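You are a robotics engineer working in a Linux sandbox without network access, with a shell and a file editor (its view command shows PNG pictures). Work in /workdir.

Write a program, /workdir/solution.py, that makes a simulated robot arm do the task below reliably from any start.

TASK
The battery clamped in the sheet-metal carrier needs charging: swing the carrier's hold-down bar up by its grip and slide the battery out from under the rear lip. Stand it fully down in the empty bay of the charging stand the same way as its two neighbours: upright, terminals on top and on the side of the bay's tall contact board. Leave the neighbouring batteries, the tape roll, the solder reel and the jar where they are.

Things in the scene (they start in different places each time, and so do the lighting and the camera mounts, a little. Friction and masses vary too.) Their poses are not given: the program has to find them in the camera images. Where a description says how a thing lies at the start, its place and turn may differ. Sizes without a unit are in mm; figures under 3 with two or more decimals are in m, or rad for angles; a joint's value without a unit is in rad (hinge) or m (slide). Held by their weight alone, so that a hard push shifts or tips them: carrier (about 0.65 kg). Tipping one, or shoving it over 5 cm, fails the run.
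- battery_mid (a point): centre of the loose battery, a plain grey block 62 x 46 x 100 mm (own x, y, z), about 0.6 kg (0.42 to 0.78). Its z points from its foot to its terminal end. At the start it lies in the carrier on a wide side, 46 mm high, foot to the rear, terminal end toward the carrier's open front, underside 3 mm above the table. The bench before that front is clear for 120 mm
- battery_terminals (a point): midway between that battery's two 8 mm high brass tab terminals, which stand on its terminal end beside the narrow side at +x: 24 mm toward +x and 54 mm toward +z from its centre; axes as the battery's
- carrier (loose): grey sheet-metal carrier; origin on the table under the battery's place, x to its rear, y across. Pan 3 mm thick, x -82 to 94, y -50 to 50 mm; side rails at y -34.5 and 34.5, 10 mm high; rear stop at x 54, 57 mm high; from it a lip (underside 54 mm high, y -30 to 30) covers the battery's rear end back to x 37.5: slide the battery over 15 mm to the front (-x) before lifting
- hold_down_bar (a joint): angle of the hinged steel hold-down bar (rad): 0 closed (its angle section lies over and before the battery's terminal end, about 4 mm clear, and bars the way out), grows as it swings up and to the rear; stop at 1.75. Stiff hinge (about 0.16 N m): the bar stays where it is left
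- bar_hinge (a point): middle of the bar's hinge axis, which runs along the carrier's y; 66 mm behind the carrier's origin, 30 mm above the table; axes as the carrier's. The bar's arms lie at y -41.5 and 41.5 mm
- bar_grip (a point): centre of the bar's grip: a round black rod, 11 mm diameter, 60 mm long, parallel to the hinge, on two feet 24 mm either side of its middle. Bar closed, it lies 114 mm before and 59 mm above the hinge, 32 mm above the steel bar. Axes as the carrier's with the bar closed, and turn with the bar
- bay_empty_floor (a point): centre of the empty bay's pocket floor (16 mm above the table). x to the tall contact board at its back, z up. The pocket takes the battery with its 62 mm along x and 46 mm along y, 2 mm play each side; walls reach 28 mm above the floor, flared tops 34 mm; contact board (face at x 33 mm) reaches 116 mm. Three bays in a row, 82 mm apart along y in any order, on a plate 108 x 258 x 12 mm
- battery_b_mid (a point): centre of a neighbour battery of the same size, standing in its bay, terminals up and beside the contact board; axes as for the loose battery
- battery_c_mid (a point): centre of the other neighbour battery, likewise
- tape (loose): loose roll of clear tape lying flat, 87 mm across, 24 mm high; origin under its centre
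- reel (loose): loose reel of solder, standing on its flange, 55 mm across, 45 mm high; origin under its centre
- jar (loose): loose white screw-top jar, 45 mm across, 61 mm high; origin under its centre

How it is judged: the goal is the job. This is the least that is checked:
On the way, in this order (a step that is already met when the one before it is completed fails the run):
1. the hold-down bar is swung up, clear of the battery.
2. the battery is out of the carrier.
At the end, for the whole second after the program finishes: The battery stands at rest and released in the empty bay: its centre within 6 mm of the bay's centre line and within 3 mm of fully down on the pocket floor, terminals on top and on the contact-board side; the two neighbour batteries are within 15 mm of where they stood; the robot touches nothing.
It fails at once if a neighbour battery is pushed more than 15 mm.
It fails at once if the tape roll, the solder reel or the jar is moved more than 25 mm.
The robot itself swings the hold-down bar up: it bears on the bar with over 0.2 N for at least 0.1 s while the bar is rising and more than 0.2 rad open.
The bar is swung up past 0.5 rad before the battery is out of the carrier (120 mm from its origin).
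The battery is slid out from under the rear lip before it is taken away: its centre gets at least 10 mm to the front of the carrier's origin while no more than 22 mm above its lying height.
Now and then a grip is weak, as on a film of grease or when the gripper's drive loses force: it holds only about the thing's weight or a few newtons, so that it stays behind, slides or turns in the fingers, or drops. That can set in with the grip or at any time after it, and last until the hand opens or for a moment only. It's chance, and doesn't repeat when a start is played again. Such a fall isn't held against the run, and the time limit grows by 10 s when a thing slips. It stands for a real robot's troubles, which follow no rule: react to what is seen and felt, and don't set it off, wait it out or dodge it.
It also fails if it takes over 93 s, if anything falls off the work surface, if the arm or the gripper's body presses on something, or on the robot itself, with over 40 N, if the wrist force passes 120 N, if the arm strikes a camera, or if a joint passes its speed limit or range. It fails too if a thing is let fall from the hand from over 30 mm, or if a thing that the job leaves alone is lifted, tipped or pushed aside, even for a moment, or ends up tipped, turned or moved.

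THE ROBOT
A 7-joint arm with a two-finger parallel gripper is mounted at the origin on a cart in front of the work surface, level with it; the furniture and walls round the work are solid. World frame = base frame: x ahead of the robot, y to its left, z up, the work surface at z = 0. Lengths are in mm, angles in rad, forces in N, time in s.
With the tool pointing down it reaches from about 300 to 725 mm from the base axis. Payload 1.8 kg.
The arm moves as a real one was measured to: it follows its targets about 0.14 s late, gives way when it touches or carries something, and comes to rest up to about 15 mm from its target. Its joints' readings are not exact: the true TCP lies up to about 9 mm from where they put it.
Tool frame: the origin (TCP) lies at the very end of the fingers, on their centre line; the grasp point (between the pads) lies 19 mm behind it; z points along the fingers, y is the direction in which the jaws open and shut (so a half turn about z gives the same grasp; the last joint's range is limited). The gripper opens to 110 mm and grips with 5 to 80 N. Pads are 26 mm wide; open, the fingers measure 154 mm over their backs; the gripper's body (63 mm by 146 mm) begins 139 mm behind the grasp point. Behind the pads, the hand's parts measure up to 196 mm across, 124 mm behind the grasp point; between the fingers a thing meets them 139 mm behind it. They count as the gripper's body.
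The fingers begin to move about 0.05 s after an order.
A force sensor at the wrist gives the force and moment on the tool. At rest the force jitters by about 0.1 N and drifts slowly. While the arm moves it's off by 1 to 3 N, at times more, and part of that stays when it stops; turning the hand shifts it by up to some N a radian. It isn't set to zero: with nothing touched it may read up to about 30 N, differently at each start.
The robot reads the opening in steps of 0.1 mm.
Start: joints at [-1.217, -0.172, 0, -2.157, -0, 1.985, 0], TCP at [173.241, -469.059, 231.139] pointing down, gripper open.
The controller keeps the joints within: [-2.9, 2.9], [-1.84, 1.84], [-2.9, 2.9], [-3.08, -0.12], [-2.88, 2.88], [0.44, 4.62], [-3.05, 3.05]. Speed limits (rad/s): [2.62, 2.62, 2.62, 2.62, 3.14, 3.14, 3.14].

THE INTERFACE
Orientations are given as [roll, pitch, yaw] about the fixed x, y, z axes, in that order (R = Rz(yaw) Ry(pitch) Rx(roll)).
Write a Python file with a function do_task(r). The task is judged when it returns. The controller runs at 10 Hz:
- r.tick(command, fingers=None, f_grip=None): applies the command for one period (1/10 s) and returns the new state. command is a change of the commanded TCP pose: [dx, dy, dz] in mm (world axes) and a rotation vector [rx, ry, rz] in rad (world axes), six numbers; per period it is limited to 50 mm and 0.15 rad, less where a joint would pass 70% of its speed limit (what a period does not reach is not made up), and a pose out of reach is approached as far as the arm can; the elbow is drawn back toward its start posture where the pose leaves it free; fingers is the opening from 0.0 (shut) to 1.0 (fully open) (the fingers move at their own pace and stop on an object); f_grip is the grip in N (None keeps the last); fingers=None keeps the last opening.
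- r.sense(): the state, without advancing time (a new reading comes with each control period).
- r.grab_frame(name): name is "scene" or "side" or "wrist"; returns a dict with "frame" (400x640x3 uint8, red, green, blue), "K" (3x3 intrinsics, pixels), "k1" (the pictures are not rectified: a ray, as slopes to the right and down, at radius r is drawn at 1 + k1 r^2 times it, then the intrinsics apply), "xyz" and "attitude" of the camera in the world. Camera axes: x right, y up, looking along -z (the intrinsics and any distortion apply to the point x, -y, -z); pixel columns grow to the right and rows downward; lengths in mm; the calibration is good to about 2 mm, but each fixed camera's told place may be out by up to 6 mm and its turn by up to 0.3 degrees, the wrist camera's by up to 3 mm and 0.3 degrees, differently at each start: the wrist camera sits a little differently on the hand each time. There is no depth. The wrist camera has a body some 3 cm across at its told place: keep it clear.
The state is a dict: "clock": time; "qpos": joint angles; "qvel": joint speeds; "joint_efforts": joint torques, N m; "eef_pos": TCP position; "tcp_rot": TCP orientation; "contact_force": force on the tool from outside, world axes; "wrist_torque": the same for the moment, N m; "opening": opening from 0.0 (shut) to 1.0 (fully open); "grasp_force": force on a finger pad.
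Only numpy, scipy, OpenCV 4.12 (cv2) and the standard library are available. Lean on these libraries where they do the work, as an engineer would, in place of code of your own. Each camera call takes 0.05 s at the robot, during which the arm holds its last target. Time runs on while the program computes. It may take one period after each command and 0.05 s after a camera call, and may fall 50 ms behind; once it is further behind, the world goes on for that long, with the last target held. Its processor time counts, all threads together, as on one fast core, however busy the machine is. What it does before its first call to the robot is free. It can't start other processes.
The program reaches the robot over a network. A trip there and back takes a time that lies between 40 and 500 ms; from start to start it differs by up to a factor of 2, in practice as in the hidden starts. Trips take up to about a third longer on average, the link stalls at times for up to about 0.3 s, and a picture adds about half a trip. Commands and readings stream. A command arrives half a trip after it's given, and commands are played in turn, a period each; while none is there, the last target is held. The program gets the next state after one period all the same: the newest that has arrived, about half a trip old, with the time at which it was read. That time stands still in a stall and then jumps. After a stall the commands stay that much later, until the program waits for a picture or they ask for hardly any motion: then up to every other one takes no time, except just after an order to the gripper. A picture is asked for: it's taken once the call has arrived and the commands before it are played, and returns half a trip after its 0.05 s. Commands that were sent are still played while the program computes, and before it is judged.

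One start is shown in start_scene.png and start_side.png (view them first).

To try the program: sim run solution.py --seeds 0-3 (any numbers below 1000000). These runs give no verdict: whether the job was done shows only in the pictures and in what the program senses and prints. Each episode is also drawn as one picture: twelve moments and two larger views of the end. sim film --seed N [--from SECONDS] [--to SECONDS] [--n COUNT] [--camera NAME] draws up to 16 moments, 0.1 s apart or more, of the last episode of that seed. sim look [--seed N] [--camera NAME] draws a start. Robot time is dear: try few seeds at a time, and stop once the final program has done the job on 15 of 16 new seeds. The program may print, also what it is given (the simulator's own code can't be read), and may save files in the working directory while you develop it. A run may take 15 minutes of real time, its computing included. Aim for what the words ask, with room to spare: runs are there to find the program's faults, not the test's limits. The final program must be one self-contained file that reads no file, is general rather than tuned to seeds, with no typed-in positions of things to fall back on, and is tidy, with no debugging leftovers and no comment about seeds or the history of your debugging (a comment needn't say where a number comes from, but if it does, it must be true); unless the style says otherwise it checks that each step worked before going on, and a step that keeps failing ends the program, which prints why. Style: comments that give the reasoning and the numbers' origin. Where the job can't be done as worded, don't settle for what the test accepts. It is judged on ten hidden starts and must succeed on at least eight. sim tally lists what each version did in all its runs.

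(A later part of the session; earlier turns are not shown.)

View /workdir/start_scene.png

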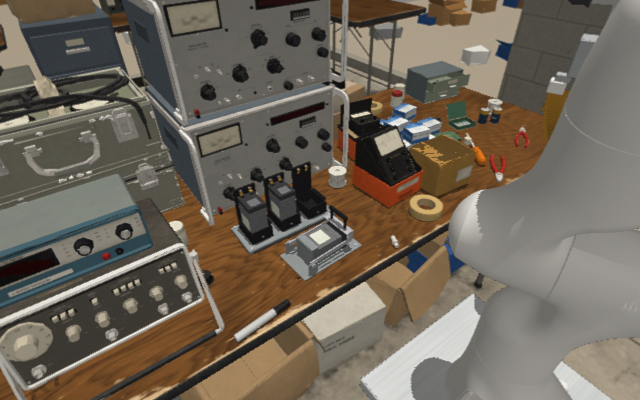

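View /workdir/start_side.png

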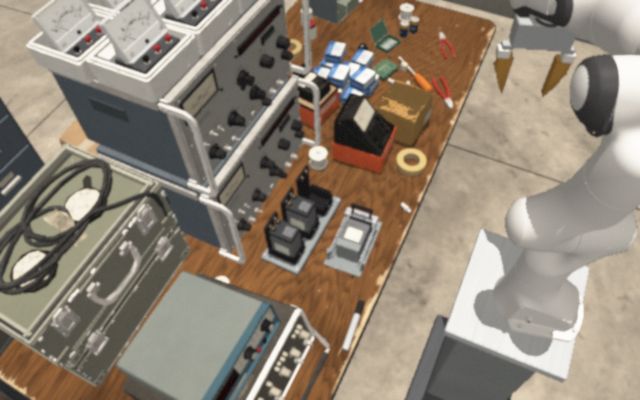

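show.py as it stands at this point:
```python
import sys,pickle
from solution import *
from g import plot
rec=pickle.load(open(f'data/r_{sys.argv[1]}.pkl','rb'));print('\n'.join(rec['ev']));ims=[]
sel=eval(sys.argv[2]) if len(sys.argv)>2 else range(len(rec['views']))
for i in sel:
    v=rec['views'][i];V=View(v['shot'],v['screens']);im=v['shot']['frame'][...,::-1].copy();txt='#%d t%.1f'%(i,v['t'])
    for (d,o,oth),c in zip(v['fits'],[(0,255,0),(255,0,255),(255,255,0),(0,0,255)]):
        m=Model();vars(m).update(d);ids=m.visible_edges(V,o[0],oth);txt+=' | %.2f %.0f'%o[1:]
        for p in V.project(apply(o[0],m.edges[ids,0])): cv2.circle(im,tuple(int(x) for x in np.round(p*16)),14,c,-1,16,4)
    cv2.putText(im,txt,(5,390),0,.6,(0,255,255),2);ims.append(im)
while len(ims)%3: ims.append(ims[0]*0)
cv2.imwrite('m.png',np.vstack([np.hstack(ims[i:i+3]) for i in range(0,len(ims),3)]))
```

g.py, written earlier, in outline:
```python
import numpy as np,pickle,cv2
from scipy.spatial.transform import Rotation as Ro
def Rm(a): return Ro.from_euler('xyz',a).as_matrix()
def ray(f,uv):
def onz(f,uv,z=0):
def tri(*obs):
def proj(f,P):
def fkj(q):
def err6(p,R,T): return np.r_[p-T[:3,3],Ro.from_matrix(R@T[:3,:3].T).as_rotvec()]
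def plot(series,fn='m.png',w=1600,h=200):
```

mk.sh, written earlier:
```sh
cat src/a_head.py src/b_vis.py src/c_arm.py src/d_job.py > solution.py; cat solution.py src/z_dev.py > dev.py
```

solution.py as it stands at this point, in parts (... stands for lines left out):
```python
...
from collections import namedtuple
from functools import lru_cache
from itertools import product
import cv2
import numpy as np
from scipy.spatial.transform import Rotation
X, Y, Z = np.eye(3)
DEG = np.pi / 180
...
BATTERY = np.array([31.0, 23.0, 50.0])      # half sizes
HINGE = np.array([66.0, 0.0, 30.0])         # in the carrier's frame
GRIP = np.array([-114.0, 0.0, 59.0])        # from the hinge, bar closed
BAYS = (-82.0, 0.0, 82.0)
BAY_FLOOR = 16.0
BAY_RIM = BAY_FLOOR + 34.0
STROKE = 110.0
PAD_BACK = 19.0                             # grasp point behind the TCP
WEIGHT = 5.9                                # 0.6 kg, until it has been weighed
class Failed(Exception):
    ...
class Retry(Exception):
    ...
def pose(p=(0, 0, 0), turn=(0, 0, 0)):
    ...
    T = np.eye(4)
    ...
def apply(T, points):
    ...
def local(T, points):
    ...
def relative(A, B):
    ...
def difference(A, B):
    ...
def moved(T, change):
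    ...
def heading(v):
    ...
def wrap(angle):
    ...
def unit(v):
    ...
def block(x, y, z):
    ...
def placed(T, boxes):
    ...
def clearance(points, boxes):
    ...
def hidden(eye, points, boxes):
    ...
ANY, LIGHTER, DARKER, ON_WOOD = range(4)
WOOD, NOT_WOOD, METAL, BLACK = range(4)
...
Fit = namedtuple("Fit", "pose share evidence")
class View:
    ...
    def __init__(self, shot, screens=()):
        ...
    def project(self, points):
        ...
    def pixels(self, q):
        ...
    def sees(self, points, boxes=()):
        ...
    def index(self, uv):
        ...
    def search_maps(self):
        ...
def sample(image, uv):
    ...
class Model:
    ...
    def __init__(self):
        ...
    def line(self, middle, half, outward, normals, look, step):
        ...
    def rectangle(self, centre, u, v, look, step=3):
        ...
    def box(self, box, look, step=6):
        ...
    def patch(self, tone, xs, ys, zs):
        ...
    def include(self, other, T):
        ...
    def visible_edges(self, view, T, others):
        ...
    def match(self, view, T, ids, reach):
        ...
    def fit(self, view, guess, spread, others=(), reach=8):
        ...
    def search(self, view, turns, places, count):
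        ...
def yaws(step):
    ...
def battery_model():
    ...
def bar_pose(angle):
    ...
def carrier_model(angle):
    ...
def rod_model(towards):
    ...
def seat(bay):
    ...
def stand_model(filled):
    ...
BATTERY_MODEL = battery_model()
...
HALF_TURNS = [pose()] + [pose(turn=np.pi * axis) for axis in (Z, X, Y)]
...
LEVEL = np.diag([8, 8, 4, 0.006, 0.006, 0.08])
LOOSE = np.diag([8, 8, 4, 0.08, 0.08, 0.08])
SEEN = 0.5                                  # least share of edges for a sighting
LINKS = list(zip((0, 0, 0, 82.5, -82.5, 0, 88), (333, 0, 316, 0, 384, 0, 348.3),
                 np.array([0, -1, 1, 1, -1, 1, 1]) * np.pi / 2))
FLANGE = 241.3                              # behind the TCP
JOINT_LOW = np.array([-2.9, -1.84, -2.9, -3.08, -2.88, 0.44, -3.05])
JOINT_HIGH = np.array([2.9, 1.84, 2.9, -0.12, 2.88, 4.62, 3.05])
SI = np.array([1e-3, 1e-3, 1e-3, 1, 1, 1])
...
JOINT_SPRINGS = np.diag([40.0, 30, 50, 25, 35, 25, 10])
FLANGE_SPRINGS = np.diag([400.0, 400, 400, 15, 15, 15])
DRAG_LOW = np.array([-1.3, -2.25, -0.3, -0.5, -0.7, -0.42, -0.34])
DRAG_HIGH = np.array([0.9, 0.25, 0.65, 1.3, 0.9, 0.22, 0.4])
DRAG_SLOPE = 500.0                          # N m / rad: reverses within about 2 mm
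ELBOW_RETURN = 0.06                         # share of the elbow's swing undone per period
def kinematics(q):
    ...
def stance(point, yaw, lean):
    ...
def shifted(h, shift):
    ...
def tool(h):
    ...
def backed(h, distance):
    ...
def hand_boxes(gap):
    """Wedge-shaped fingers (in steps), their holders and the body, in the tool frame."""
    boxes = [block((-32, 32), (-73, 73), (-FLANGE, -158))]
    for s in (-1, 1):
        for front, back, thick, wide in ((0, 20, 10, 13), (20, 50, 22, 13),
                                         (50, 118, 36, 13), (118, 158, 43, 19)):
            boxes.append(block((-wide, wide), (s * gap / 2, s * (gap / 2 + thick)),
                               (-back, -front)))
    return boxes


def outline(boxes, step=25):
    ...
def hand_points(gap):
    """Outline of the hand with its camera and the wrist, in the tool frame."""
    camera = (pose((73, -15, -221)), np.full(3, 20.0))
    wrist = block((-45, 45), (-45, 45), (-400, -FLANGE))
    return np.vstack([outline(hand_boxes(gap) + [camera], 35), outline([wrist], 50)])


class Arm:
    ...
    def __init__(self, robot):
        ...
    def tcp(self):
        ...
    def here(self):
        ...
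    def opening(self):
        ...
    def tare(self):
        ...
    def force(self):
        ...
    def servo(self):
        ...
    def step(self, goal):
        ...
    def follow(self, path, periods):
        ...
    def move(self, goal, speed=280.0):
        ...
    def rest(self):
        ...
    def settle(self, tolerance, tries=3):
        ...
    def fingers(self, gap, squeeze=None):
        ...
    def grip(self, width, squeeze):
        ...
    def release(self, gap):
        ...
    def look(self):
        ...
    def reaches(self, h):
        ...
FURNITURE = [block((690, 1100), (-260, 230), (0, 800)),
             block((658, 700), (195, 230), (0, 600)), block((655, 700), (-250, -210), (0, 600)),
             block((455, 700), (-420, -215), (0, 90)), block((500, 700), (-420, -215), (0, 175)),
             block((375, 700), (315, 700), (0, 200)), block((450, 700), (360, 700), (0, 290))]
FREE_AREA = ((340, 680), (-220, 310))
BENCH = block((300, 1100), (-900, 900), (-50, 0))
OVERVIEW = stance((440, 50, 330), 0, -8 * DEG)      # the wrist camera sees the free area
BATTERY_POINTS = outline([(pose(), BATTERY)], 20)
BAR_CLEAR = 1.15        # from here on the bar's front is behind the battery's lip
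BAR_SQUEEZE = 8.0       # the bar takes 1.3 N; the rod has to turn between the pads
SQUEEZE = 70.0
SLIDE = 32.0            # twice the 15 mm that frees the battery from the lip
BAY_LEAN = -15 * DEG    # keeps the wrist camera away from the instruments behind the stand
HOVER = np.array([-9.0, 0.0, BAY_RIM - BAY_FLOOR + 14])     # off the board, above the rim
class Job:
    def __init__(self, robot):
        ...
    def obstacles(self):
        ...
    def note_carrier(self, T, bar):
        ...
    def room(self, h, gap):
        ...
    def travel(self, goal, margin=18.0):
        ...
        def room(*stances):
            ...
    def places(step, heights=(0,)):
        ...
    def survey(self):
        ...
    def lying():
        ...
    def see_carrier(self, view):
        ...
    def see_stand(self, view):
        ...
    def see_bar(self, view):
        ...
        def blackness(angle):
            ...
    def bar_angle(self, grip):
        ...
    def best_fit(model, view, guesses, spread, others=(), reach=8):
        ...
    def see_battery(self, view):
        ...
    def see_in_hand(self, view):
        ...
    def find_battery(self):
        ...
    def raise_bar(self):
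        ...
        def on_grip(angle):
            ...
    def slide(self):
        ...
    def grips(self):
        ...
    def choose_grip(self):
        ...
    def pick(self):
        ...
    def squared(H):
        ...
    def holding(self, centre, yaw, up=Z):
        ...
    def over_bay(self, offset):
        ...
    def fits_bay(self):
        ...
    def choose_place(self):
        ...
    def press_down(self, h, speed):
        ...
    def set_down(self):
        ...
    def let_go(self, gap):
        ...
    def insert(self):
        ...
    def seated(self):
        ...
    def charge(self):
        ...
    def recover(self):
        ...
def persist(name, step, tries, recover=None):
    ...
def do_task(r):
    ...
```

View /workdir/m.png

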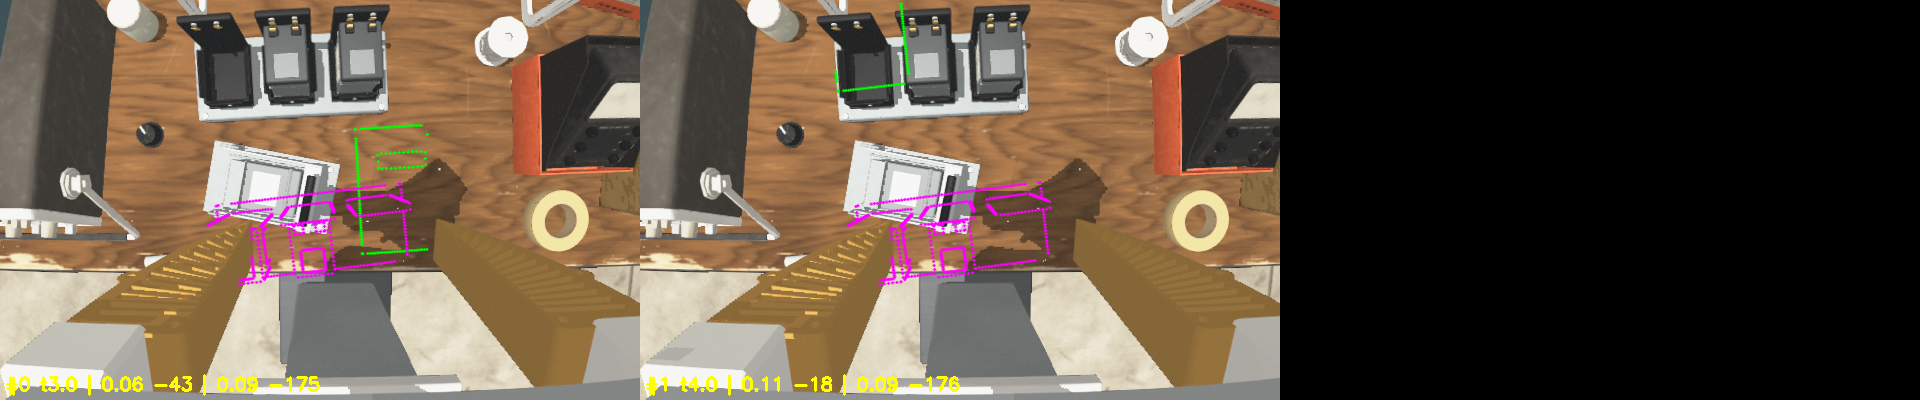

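```bash
cd /workdir; cat > ed.py <<'E'
def rep(f,a,b):
    f='src/'+f+'.py';s=open(f).read();assert s.count(a)==1,(s.count(a),a);open(f,'w').write(s.replace(a,b))
def cut(f,a,b,new):
    f='src/'+f+'.py';s=open(f).read();assert s.count(a)==1,(s.count(a),a);i=s.index(a);j=s.index(b,i);open(f,'w').write(s[:i]+new+s[j:])
E
python3 - <<'E'
from ed import *
rep('c_arm','their holders and the body, in the tool frame',"their holders and the body's face, tool frame")
rep('c_arm','boxes = [block((-32, 32), (-73, 73), (-FLANGE, -158))]','boxes = [block((-25, 25), (-73, 73), (-165, -158))]')
rep('c_arm','''    wrist = block''','''    body = block((-32, 32), (-73, 73), (-FLANGE, -158))
    wrist = block''')
rep('c_arm','+ [camera], 35','+ [camera, body], 35')
E
sh mk.sh; sim run dev.py --seeds 0 | tee out.txt; python3 show.py $(grep -oP 'tag \K\d+' out.txt)
```

View /workdir/m.png

```text
seed 0: ran (46.59 s, 0.77 s of it while the program computed)
  peaks (forces smoothed over 0.04 s; joint_speed as a share of its limit): {'wrist_N': 10.73, 'joint_speed': 0.53}
  printed:
    Done: the battery stands in the bay.
    tag 24074 64.33] bay [ 2.29  1.05 -2.4 ]
seed 0 drawn, picture: /workdir/pics/film_7_0.png
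1 run
  3.5 survey (0.49) [452.82 121.57   4.07  -0.01  -0.04  79.08] [605.5   97.64   4.12   0.22  -0.11   2.72] 82.0
  5.0 see_carrier (0.01) [452.37 121.4    4.57  -0.01  -0.1   78.88] True
  5.0 see_bar (0.02) [-47.45   1.23  88.96] 0.001674032474582754
  6.3 settle err [-0.91  0.28 -1.57  0.08  0.3  -0.03] F [-1.27 -0.44 -0.22] open 36.0 gf 0.0
  6.7 grip err [-0.64  0.62 -1.43  0.04  0.23 -0.01] F [ 0.52  0.37 -1.46] open 8.7 gf 8.0
 10.0 release err [ 0.66 -1.43 -0.06 -0.31  0.03 -0.14] F [-0.06  0.12 -0.09] open 20.7 gf 0.0
 10.7 raise_bar (0.20) 1.5921693281134714
 10.7 choose_grip (0.00) [ 451.67  115.67   41.07 -100.92   42.  ] 88.0
 14.1 see_battery (0.06) [ 453.07  120.64   30.06  -10.33 -122.37  122.24] carrier [-0.58 -0.87 25.49] bay [-151.11  -51.69  -39.86]
 14.1 see_carrier (0.01) [453.2  120.85   3.7   -0.09  -0.15  78.75] True
 14.1 choose_grip (0.00) [452.07 114.72  41.06 -99.59  42.  ] 88.0
 15.9 settle err [ 0.21  0.82 -0.8  -0.16  0.15  0.13] F [1.77 0.6  0.57] open 88.0 gf 0.0
 16.3 grip err [ 1.31 -0.08 -0.28 -0.09  0.07 -0.03] F [-1.58 -1.16 -0.02] open 59.6 gf 69.8
 17.6 see_in_hand (0.00) [ 2.31  1.83 -6.65 98.81 98.65 44.12] [-29.58   0.95  26.34] [ 0.43 -0.17 -2.29]
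 17.6 see_carrier (0.01) [452.46 121.09   3.69  -0.22  -0.24  79.1 ] True
 19.1 see_in_hand (0.00) [ 2.27  1.92 -6.44 98.77 98.52 44.21] [-30.42   0.21  54.61] [ 0.09 -0.8  -6.53]
 19.1 choose_place (0.02) [449.28 -32.79  56.66 -69.59 -48.31]
 22.4 see_in_hand (0.00) [ 2.12  1.96 -6.15 98.83 98.6  44.13] [-161.38  -31.12   68.01] [-0.29 -0.18 -7.46]
 23.7 press_down (0.02) [ 455.15  -44.21   50.39    0.41   -0.86 -159.09] [-156.82 -216.37  -18.89] [-2.09  0.34 -1.67]
 24.2 release err [ 0.65 -0.11 -0.3   0.1  -0.28  0.06] F [-0.26 -0.44 -1.03] open 87.0 gf 0.0
 25.1 choose_grip (0.00) [ 454.92  -43.89   83.39 -159.09  -15.  ] 72.0
 27.7 see_battery (0.05) [ 460.66  -44.81   54.09    0.41   -0.86 -158.51] carrier [-161.31  -39.7    50.33] bay [-151.33 -217.22  -15.2 ]
 27.7 choose_grip (0.00) [ 460.44  -44.5    87.09 -158.51  -15.  ] 72.0
 29.9 settle err [ 0.48  0.33 -1.22  0.05  0.09  0.02] F [ 0.33 -1.08 -0.88] open 72.1 gf 0.0
 30.4 grip err [ 0.75 -0.14 -0.91 -0.03  0.03  0.08] F [ 0.27 -0.3   0.49] open 43.5 gf 70.0
 31.8 see_in_hand (0.00) [  -7.28    1.59   12.29 -178.39    0.05  -23.85] [-159.36  -40.12   79.47] [-0.2  -0.06 -6.5 ]
 38.5 see_in_hand (0.00) [  -8.2     1.68   13.68 -178.38    0.06  -23.87] [  82.43 -126.48  110.85] [-1.84  0.58 -6.37]
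 38.6 see_stand (0.09) [604.04  98.11   5.01   0.43   0.04   2.66]
 40.8 settle err [ 1.    0.74  0.39  0.03 -0.08  0.03] F [-2.09  0.57 -6.13] open 43.5 gf 70.0
 42.6 press_down (0.03) [602.32 180.06  71.37   0.16  -0.63   2.72] [ 2.06  0.43 -0.25] [-4.2  -0.21  0.17]
 43.1 release err [-0.2  -0.33 -0.18  0.1   0.05 -0.03] F [-2.05  0.34  0.06] open 59.6 gf 0.0
 45.2 see_stand (0.09) [603.48  98.13   4.38   0.56   0.2    2.66]
 45.3 see_battery (0.06) [602.15 180.57  68.79   0.16  -0.63   2.6 ] carrier [  86.77 -136.07   64.33] bay [ 2.29  1.05 -2.4 ]
```

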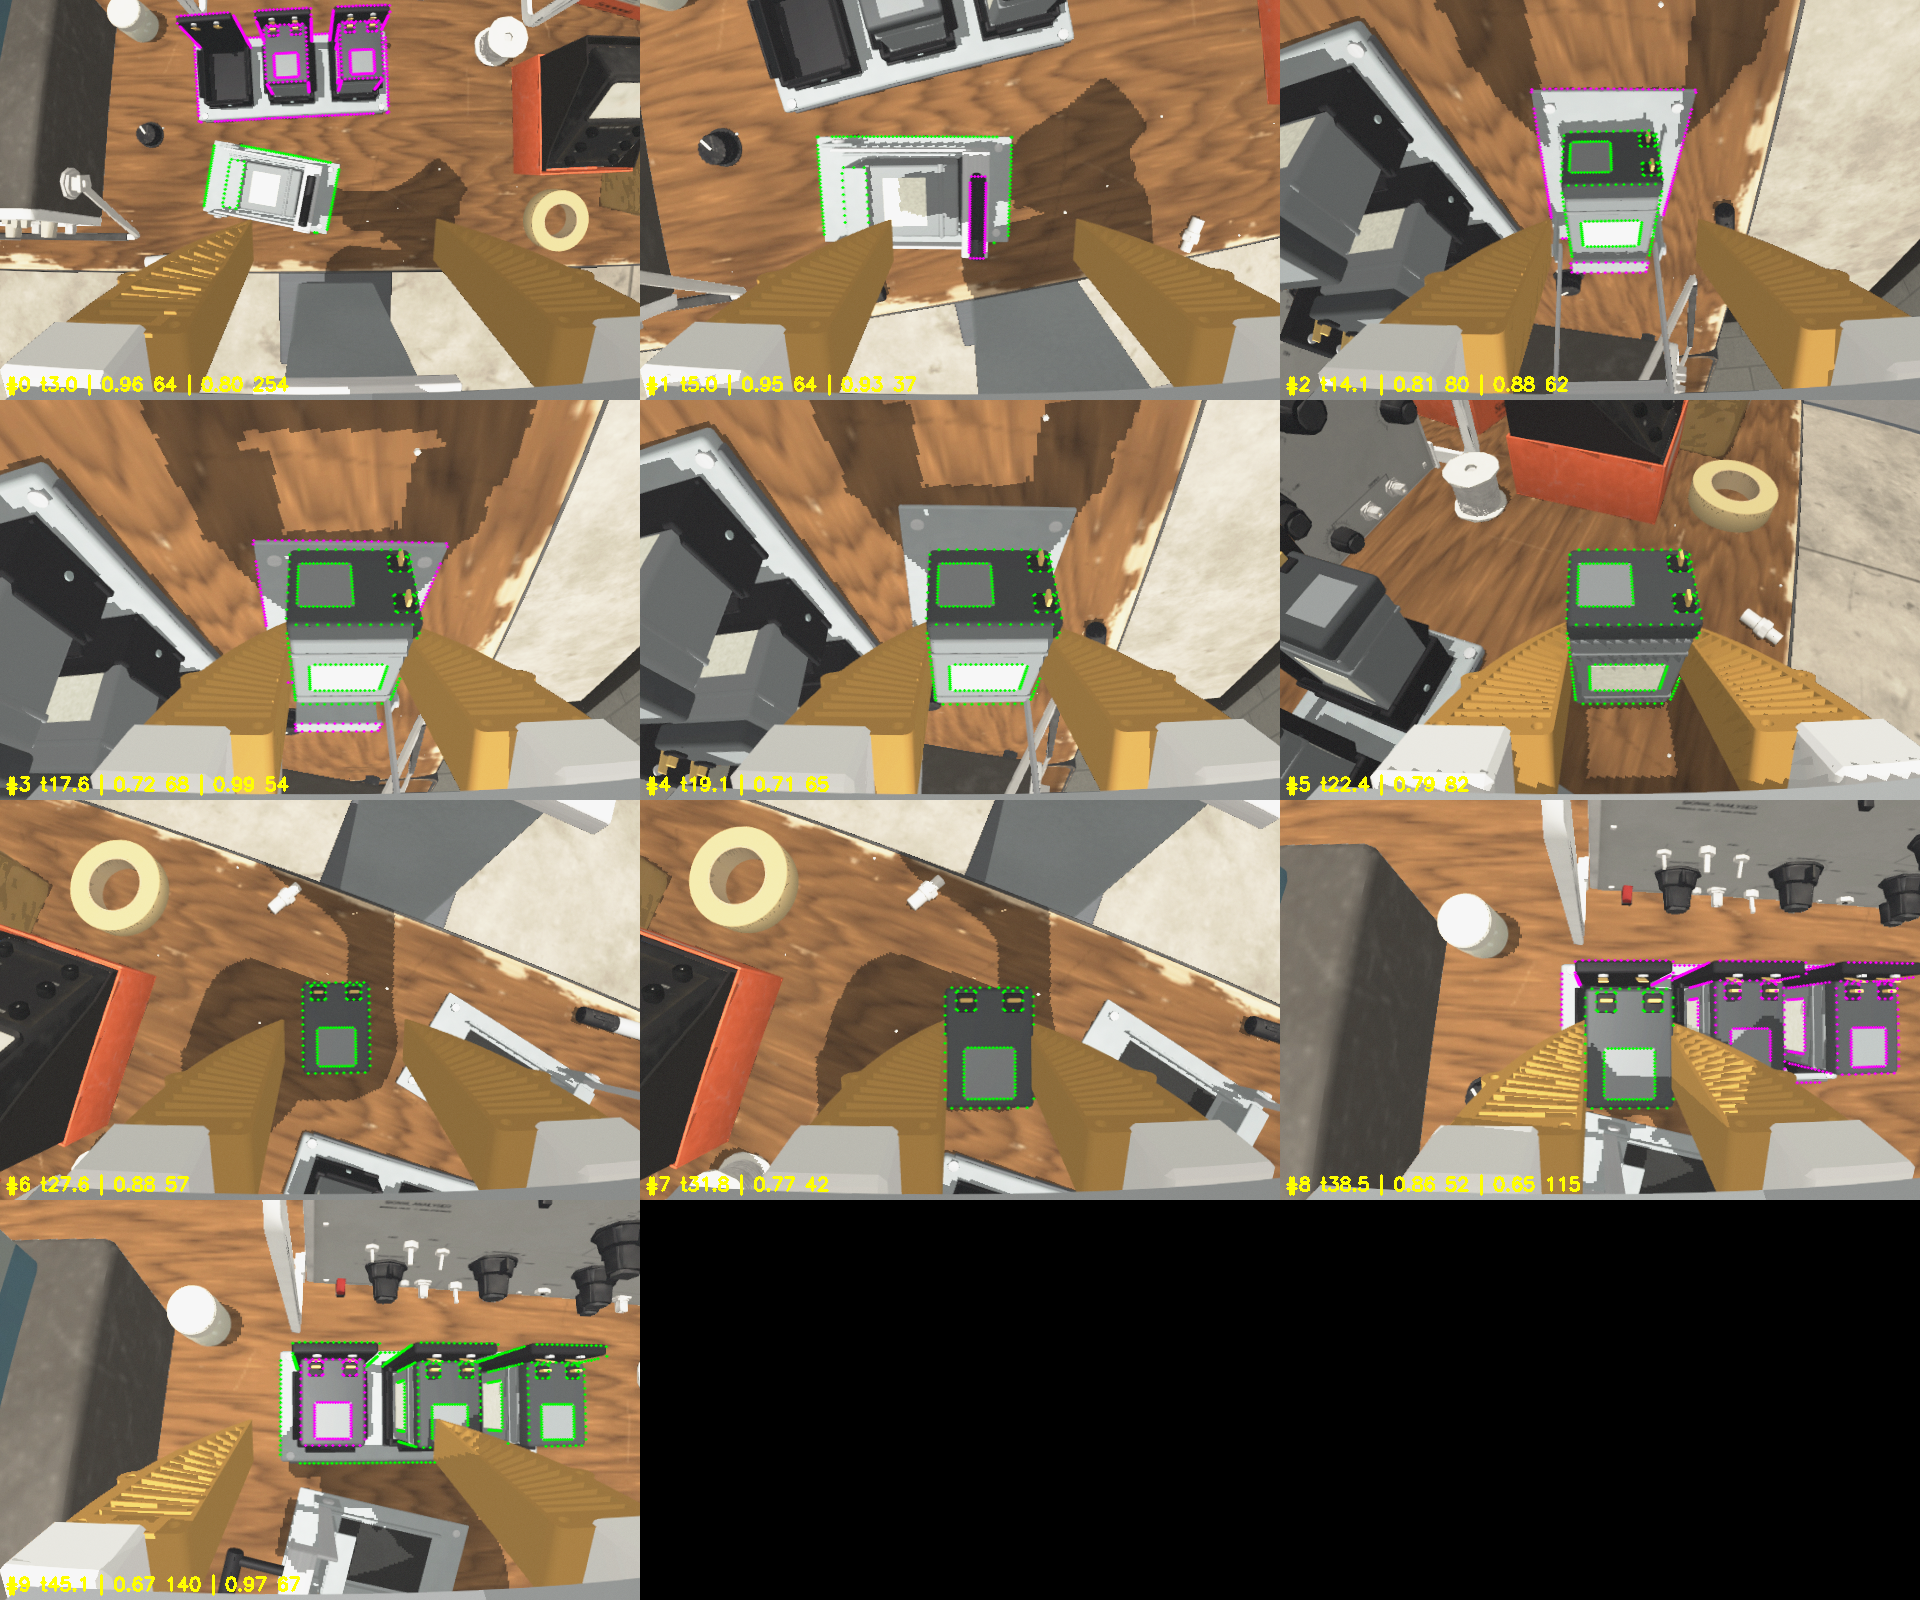

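```bash
cd /workdir; cat > tr.py <<'E'
import sys,pickle
from solution import *
from g import plot
rec=pickle.load(open(f'data/r_{sys.argv[1]}.pkl','rb'));a,b=map(float,sys.argv[2:4])
for g,h,F,s,c,held in rec['ticks']:
    if a<=s['clock']<=b: print('%.1f'%s['clock'],(g/[1,1,1,DEG,DEG]).round(1),((h-g)/[1,1,1,DEG,DEG]).round(1),F.round(1),'%.1f %.1f'%(s['opening']*110,s['grasp_force']))
E
python3 tr.py 24074 6.5 10.5;echo; python3 tr.py 24074 38.5 43;  sim run dev.py --seeds 1-4
```

View /workdir/pics/film_7_0.png

```text
6.5 [441.9  75.   97.5 -10.9   0. ] [-0.7  0.4 -1.4 -0.   0.3] [-0.   0.   0.3] 13.6 0.0
6.6 [441.9  75.   97.5 -10.9   0. ] [-0.5  0.6 -1.5  0.   0.2] [ 0.4  0.2 -0.8] 8.7 8.0
6.7 [441.9  75.   97.5 -10.9   0. ] [-0.6  0.6 -1.4 -0.   0.2] [ 0.5  0.4 -1.5] 8.7 8.0
6.8 [442.   75.5  98.5 -10.9   0. ] [-0.7  0.  -2.5 -0.   0.2] [ 0.8  0.1 -1.5] 8.7 8.0
6.9 [442.3  77.3 101.8 -10.9   0. ] [-1.  -1.7 -5.7 -0.   0.2] [ 0.7  0.2 -2.5] 8.7 8.0
7.0 [442.9  80.4 107.  -10.9   0. ] [ -1.6  -4.6 -10.7  -0.    0.3] [ 0.8 -0.8 -2.2] 8.7 8.0
7.1 [443.9  85.1 114.1 -10.9   0. ] [ -2.3  -8.3 -16.   -0.1   0.4] [ 0.4 -0.6 -2.3] 8.7 8.0
7.2 [445.   91.  121.7 -10.9   0. ] [ -3.  -11.9 -19.6  -0.1   0.6] [ 0.2 -1.2 -2.4] 8.7 8.0
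7.3 [446.3  97.5 128.9 -10.9   0. ] [ -3.6 -14.2 -20.5  -0.2   0.7] [ 0.6 -1.2 -2.5] 8.7 8.0
7.4 [447.7 104.5 135.6 -10.9   0. ] [ -3.9 -15.7 -19.3  -0.2   0.7] [-0.3 -0.6 -1.9] 8.7 8.0
7.5 [449.1 112.  141.7 -10.9   0. ] [ -4.2 -16.4 -17.3  -0.2   0.6] [-0.1 -1.  -2.4] 8.7 8.0
7.6 [450.7 119.9 147.2 -10.9   0. ] [ -4.5 -17.  -15.3  -0.2   0.5] [ 0.2 -1.5 -2.5] 8.7 8.0
7.7 [452.3 128.2 152.  -10.9   0. ] [ -4.7 -17.8 -13.5  -0.2   0.5] [-0.1 -0.8 -1.6] 8.7 8.0
7.8 [454.  136.9 156.3 -10.9   0. ] [ -5.  -19.  -12.   -0.2   0.4] [ 1.1 -1.  -2.5] 8.7 8.0
7.9 [455.7 145.8 159.8 -10.9   0. ] [ -5.4 -20.1 -10.3  -0.2   0.3] [ 0.3 -0.4 -0.9] 8.7 8.0
8.0 [457.5 155.  162.6 -10.9   0. ] [ -5.7 -21.   -8.6  -0.2   0.3] [ 0.1 -2.6 -1.6] 8.7 8.0
8.1 [459.4 164.4 164.7 -10.9   0. ] [ -5.9 -21.7  -6.7  -0.2   0.2] [ 0.3 -2.3 -0.3] 8.7 8.0
8.2 [461.2 173.8 166.1 -10.9   0. ] [ -6.1 -22.2  -4.7  -0.2   0.3] [-0.9 -1.4  0.1] 8.7 8.0
8.3 [463.1 183.4 166.7 -10.9   0. ] [ -6.3 -22.6  -2.6  -0.2   0.3] [ 0.  -2.6 -0.2] 8.7 8.0
8.4 [465.  193.  166.6 -10.9   0. ] [ -6.6 -23.8  -0.8  -0.1   0.2] [-0.2 -2.5  0.3] 8.7 8.0
8.5 [466.9 202.5 165.8 -10.9   0. ] [ -6.8 -24.7   1.2  -0.1   0.2] [-0.9 -0.9  1.3] 8.7 8.0
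8.6 [468.7 212.  164.2 -10.9   0. ] [ -6.8 -24.5   3.5  -0.1   0.1] [-1.2 -3.1  0.9] 8.7 8.0
8.7 [470.6 221.3 161.9 -10.9   0. ] [ -6.8 -24.    5.6  -0.1  -0. ] [-0.6 -2.9  2.2] 8.7 8.0
8.8 [472.4 230.4 158.8 -10.9   0. ] [ -6.8 -23.7   7.5  -0.1  -0. ] [ 0.  -1.6  0.9] 8.7 8.0
8.9 [473.9 238.2 155.6 -10.9   0. ] [ -6.6 -22.2   8.6  -0.1   0. ] [-0.7 -2.2  1.9] 8.7 8.0
9.0 [475.  243.6 153.  -10.9   0. ] [ -5.9 -18.4   8.3  -0.1   0.1] [-0.3 -1.2  2.6] 8.7 8.0
9.1 [475.6 246.8 151.3 -10.9   0. ] [ -4.9 -13.3   6.6  -0.    0.1] [-1.1 -1.1  1.9] 8.7 8.0
9.2 [475.8 247.8 150.7 -10.9   0. ] [-3.8 -7.7  4.1 -0.   0.2] [-1.1 -1.6  0.8] 8.7 8.0
9.3 [475.8 247.8 150.7 -10.9   0. ] [-2.9 -3.3  1.8  0.   0.2] [-0.5 -0.9  1.5] 8.7 8.0
9.4 [475.8 247.8 150.7 -10.9   0. ] [-2.5 -1.4  0.7  0.   0.3] [-1.6 -0.1  2.4] 8.7 8.0
9.5 [475.8 247.8 150.7 -10.9   0. ] [-2.4 -1.   0.5  0.1  0.3] [-1.4 -0.3  1.6] 8.7 8.0
9.6 [473.4 246.8 151.2 -10.9   0.3] [ 0. -0. -0.  0. -0.] [-1.4 -0.4  2.1] 8.7 8.0
9.7 [473.4 246.8 151.2 -10.9   0.3] [ 0.  -0.1 -0.  -0.  -0. ] [-1.3  1.   1.1] 8.7 8.0
9.8 [473.4 246.8 151.2 -10.9   0.3] [ 0.  -0.1 -0.  -0.  -0. ] [-1.3  0.6  1.6] 8.7 8.0
9.9 [473.4 246.8 151.2 -10.9   0.3] [ 0.3 -0.5 -0.  -0.  -0. ] [-0.3  0.1 -0. ] 18.7 0.0
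10.0 [473.4 246.8 151.2 -10.9   0.3] [ 0.7 -1.3 -0.1 -0.1 -0. ] [-0.1  0.1 -0.1] 20.7 0.0
10.1 [473.4 246.8 153.1 -10.9   0.3] [ 0.9 -1.7 -2.  -0.2 -0. ] [0.  0.1 0.4] 21.0 0.0
10.2 [473.4 246.8 158.7 -10.9   0.3] [ 0.9 -1.7 -7.5 -0.2 -0. ] [-0.   0.3 -0.1] 21.0 0.0
10.3 [473.4 246.8 168.1 -10.9   0.3] [  0.5  -1.2 -15.7  -0.1   0.1] [ 0.1 -0.3 -0.5] 21.0 0.0
10.4 [473.4 246.8 179.3 -10.9   0.3] [  0.3  -0.8 -22.8  -0.1   0.3] [-0.7  0.6 -0.3] 21.0 0.0

38.7 [591.5 180.2 150.3   2.7 -15.2] [-0.4 -0.4 -1.3 -0.1  0.2] [-1.9  0.5 -6.3] 43.5 70.0
38.8 [592.5 180.3 149.6   2.7 -15.2] [-1.3 -0.5 -0.6 -0.1  0.2] [-1.9  0.4 -6.3] 43.5 70.0
38.9 [594.1 180.4 148.6   2.7 -15.2] [-2.8 -0.6  0.4 -0.1  0.2] [-2.2  0.5 -6.2] 43.5 70.0
39.0 [596.1 180.6 147.3   2.7 -15.2] [-4.2 -0.8  1.3 -0.   0.2] [-2.   0.7 -6.2] 43.5 70.0
39.1 [597.7 180.7 146.2   2.7 -15.2] [-4.7 -0.9  1.6 -0.   0.2] [-2.2  1.  -6.4] 43.5 70.0
39.2 [598.7 180.8 145.5   2.7 -15.2] [-4.  -1.   1.1 -0.   0.2] [-2.6  0.9 -6.4] 43.5 70.0
39.3 [599.1 180.9 145.3   2.7 -15.2] [-2.7 -0.9 -0.  -0.1  0.2] [-2.1  0.6 -6.7] 43.5 70.0
39.4 [599.1 180.9 145.3   2.7 -15.2] [-1.3 -0.8 -1.2 -0.1  0.3] [-2.1  0.6 -6.2] 43.5 70.0
39.5 [599.1 180.9 145.3   2.7 -15.2] [-0.5 -0.7 -1.9 -0.1  0.3] [-2.3  0.7 -6.1] 43.5 70.0
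39.6 [599.1 180.9 145.3   2.7 -15.2] [-0.1 -0.5 -2.1 -0.1  0.3] [-1.8  0.7 -6.6] 43.5 70.0
39.7 [599.1 180.9 145.3   2.7 -15.2] [-0.  -0.4 -2.  -0.1  0.3] [-1.9  0.6 -6. ] 43.5 70.0
39.8 [599.1 180.9 145.3   2.7 -15.2] [ 0.2 -0.1 -1.8 -0.   0.2] [-2.3  0.3 -6.2] 43.5 70.0
39.9 [599.1 180.9 145.3   2.7 -15.2] [ 0.7  0.4 -1.5 -0.   0.1] [-1.9  0.6 -6.4] 43.5 70.0
40.0 [599.1 180.9 145.3   2.7 -15.2] [ 0.8  0.6 -1.4  0.   0.1] [-2.1  0.6 -6.4] 43.5 70.0
40.1 [599.1 180.9 145.3   2.7 -15.2] [ 0.8  0.6 -1.4 -0.   0.1] [-2.5  0.6 -6.3] 43.5 70.0
40.2 [599.1 180.9 145.3   2.7 -15.2] [ 0.9  0.4 -1.3 -0.   0.1] [-2.   0.7 -6.2] 43.5 70.0
40.3 [599.1 180.9 145.3   2.7 -15.2] [ 1.1  0.1 -1.1 -0.   0. ] [-2.   0.6 -6.1] 43.5 70.0
40.4 [599.1 180.9 145.3   2.7 -15.2] [ 1.2 -0.  -0.8 -0.   0. ] [-2.2  0.4 -6.3] 43.5 70.0
40.5 [599.1 180.9 145.3   2.7 -15.2] [ 1.2  0.1 -0.6 -0.   0. ] [-2.1  0.4 -6.3] 43.5 70.0
40.6 [599.1 180.9 145.3   2.7 -15.2] [ 1.2  0.3 -0.4 -0.  -0. ] [-1.7  0.6 -6.3] 43.5 70.0
40.7 [599.1 180.9 145.3   2.7 -15.2] [ 1.1  0.6  0.   0.  -0. ] [-2.1  0.4 -6.5] 43.5 70.0
40.8 [599.1 180.9 145.3   2.7 -15.2] [ 1.   0.7  0.4  0.  -0.1] [-2.1  0.6 -6.1] 43.5 70.0
40.9 [599.1 180.9 144.7   2.7 -15.2] [ 0.9  0.6  1.2  0.  -0.1] [-2.4  0.6 -6.1] 43.5 70.0
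41.0 [599.1 180.9 142.9   2.7 -15.2] [ 0.8  0.4  2.8  0.  -0.1] [-1.9  0.4 -6.4] 43.5 70.0
41.1 [599.1 180.9 140.    2.7 -15.2] [ 0.5  0.2  5.2  0.  -0.1] [-2.1  0.4 -6.2] 43.5 70.0
41.2 [599.1 180.9 135.8   2.7 -15.2] [ 0.   0.1  8.2  0.  -0.1] [-1.9  0.5 -5.7] 43.5 70.0
41.3 [599.1 180.9 131.1   2.7 -15.2] [-0.5  0.  10.7  0.  -0.1] [-1.6  0.3 -6.2] 43.5 70.0
41.4 [599.  181.  126.4   2.7 -15.2] [-0.8 -0.  11.6  0.  -0.1] [-2.4  0.3 -5.9] 43.5 70.0
41.5 [599.  181.  121.7   2.7 -15.2] [-0.9 -0.2 11.5  0.  -0.1] [-1.8  0.7 -7. ] 43.5 70.0
41.6 [599.  181.  116.9   2.7 -15.2] [ 0.7  0.1 14.3  0.  -0.4] [-1.6  0.2 -5.3] 43.5 70.0
41.7 [599.  181.  112.2   2.7 -15.2] [ 0.5 -0.1 15.   0.  -0.3] [-2.2 -0.1 -5.9] 43.5 70.0
41.8 [599.  181.1 107.5   2.7 -15.2] [ 0.3 -0.2 13.6  0.  -0.3] [-2.2  0.3 -6.2] 43.5 70.0
41.9 [599.  181.1 102.8   2.7 -15.2] [ 0.4 -0.2 11.9  0.  -0.3] [-1.8  0.2 -5.9] 43.5 70.0
42.0 [599.  181.1  98.6   2.7 -15.2] [ 0.5 -0.2 10.2  0.  -0.2] [-1.3 -0.  -6.9] 43.5 70.0
42.1 [599.  181.1  95.7   2.7 -15.2] [ 1.2  0.   9.8  0.  -0.3] [-1.1  1.  -5.1] 43.5 70.0
42.2 [599.  181.1  93.9   2.7 -15.2] [ 1.8  0.3 11.3  0.  -0.5] [-2.9 -0.2 -1.5] 43.5 70.0
42.3 [599.  181.2  93.3   2.7 -15.2] [ 2.   0.4 11.8  0.  -0.6] [-3.4 -0.3 -0.8] 43.5 70.0
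42.4 [599.  181.2  93.3   2.7 -15.2] [ 2.2  0.4 11.8  0.  -0.6] [-3.9 -0.3  0.1] 43.5 70.0
42.5 [599.  181.2  93.3   2.7 -15.2] [ 2.2  0.5 11.7  0.  -0.6] [-4.2 -0.4  0.1] 43.5 70.0
42.6 [599.  181.2  93.3   2.7 -15.2] [ 2.2  0.5 11.7  0.  -0.6] [-4.2 -0.2  0.2] 43.5 70.0
42.7 [601.2 181.6 105.    2.7 -15.9] [ 0. -0.  0.  0. -0.] [-4.2 -0.1  0.2] 43.5 70.0
42.8 [601.2 181.6 105.    2.7 -15.9] [-0.1 -0.1 -0.1 -0.   0. ] [-3.2  0.2 -0. ] 43.5 70.0
42.9 [601.2 181.6 105.    2.7 -15.9] [-0.1 -0.1 -0.1 -0.   0. ] [-3.1  0.2  0.3] 43.5 70.0
43.0 [601.2 181.6 105.    2.7 -15.9] [-0.2 -0.2 -0.2 -0.   0. ] [-2.   0.6  0.7] 56.6 0.0
seed 1: ran (9.18 s, 0.38 s of it while the program computed)
  peaks (forces smoothed over 0.04 s; joint_speed as a share of its limit): {'wrist_N': 1.67, 'joint_speed': 0.27}
  printed:
    raising the bar: the bar's grip is not to be seen
    raising the bar: the bar's grip is not to be seen
    raising the bar: the bar's grip is not to be seen
    raising the bar: the bar's grip is not to be seen
    Stopped: raising the bar failed 4 times.
    tag 6670 e bar's grip is not to be seen
seed 2: ran (44.43 s, 0.72 s of it while the program computed)
  peaks (forces smoothed over 0.04 s; joint_speed as a share of its limit): {'wrist_N': 8.18, 'joint_speed': 0.58}
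  printed:
    Done: the battery stands in the bay.
    tag 1804 66.15] bay [ 2.37  1.4  -1.36]
seed 3: ran (48.2 s, 1.12 s of it while the program computed)
  peaks (forces smoothed over 0.04 s; joint_speed as a share of its limit): {'wrist_N': 8.02, 'joint_speed': 0.7}
  printed:
    Done: the battery stands in the bay.
    tag 21708 65.65] bay [ 1.85  0.17 -3.62]
seed 4: ran (52.78 s, 1.23 s of it while the program computed)
  peaks (forces smoothed over 0.04 s; joint_speed as a share of its limit): {'wrist_N': 20.88, 'joint_speed': 0.54}
  printed:
    Done: the battery stands in the bay.
    tag 54352 66.51] bay [ 0.79  1.08 -2.33]
seed 1 drawn, picture: /workdir/pics/film_11_1.png
seed 2 drawn, picture: /workdir/pics/film_11_2.png
seed 3 drawn, picture: /workdir/pics/film_11_3.png
seed 4 drawn, picture: /workdir/pics/film_11_4.png
4 run
```

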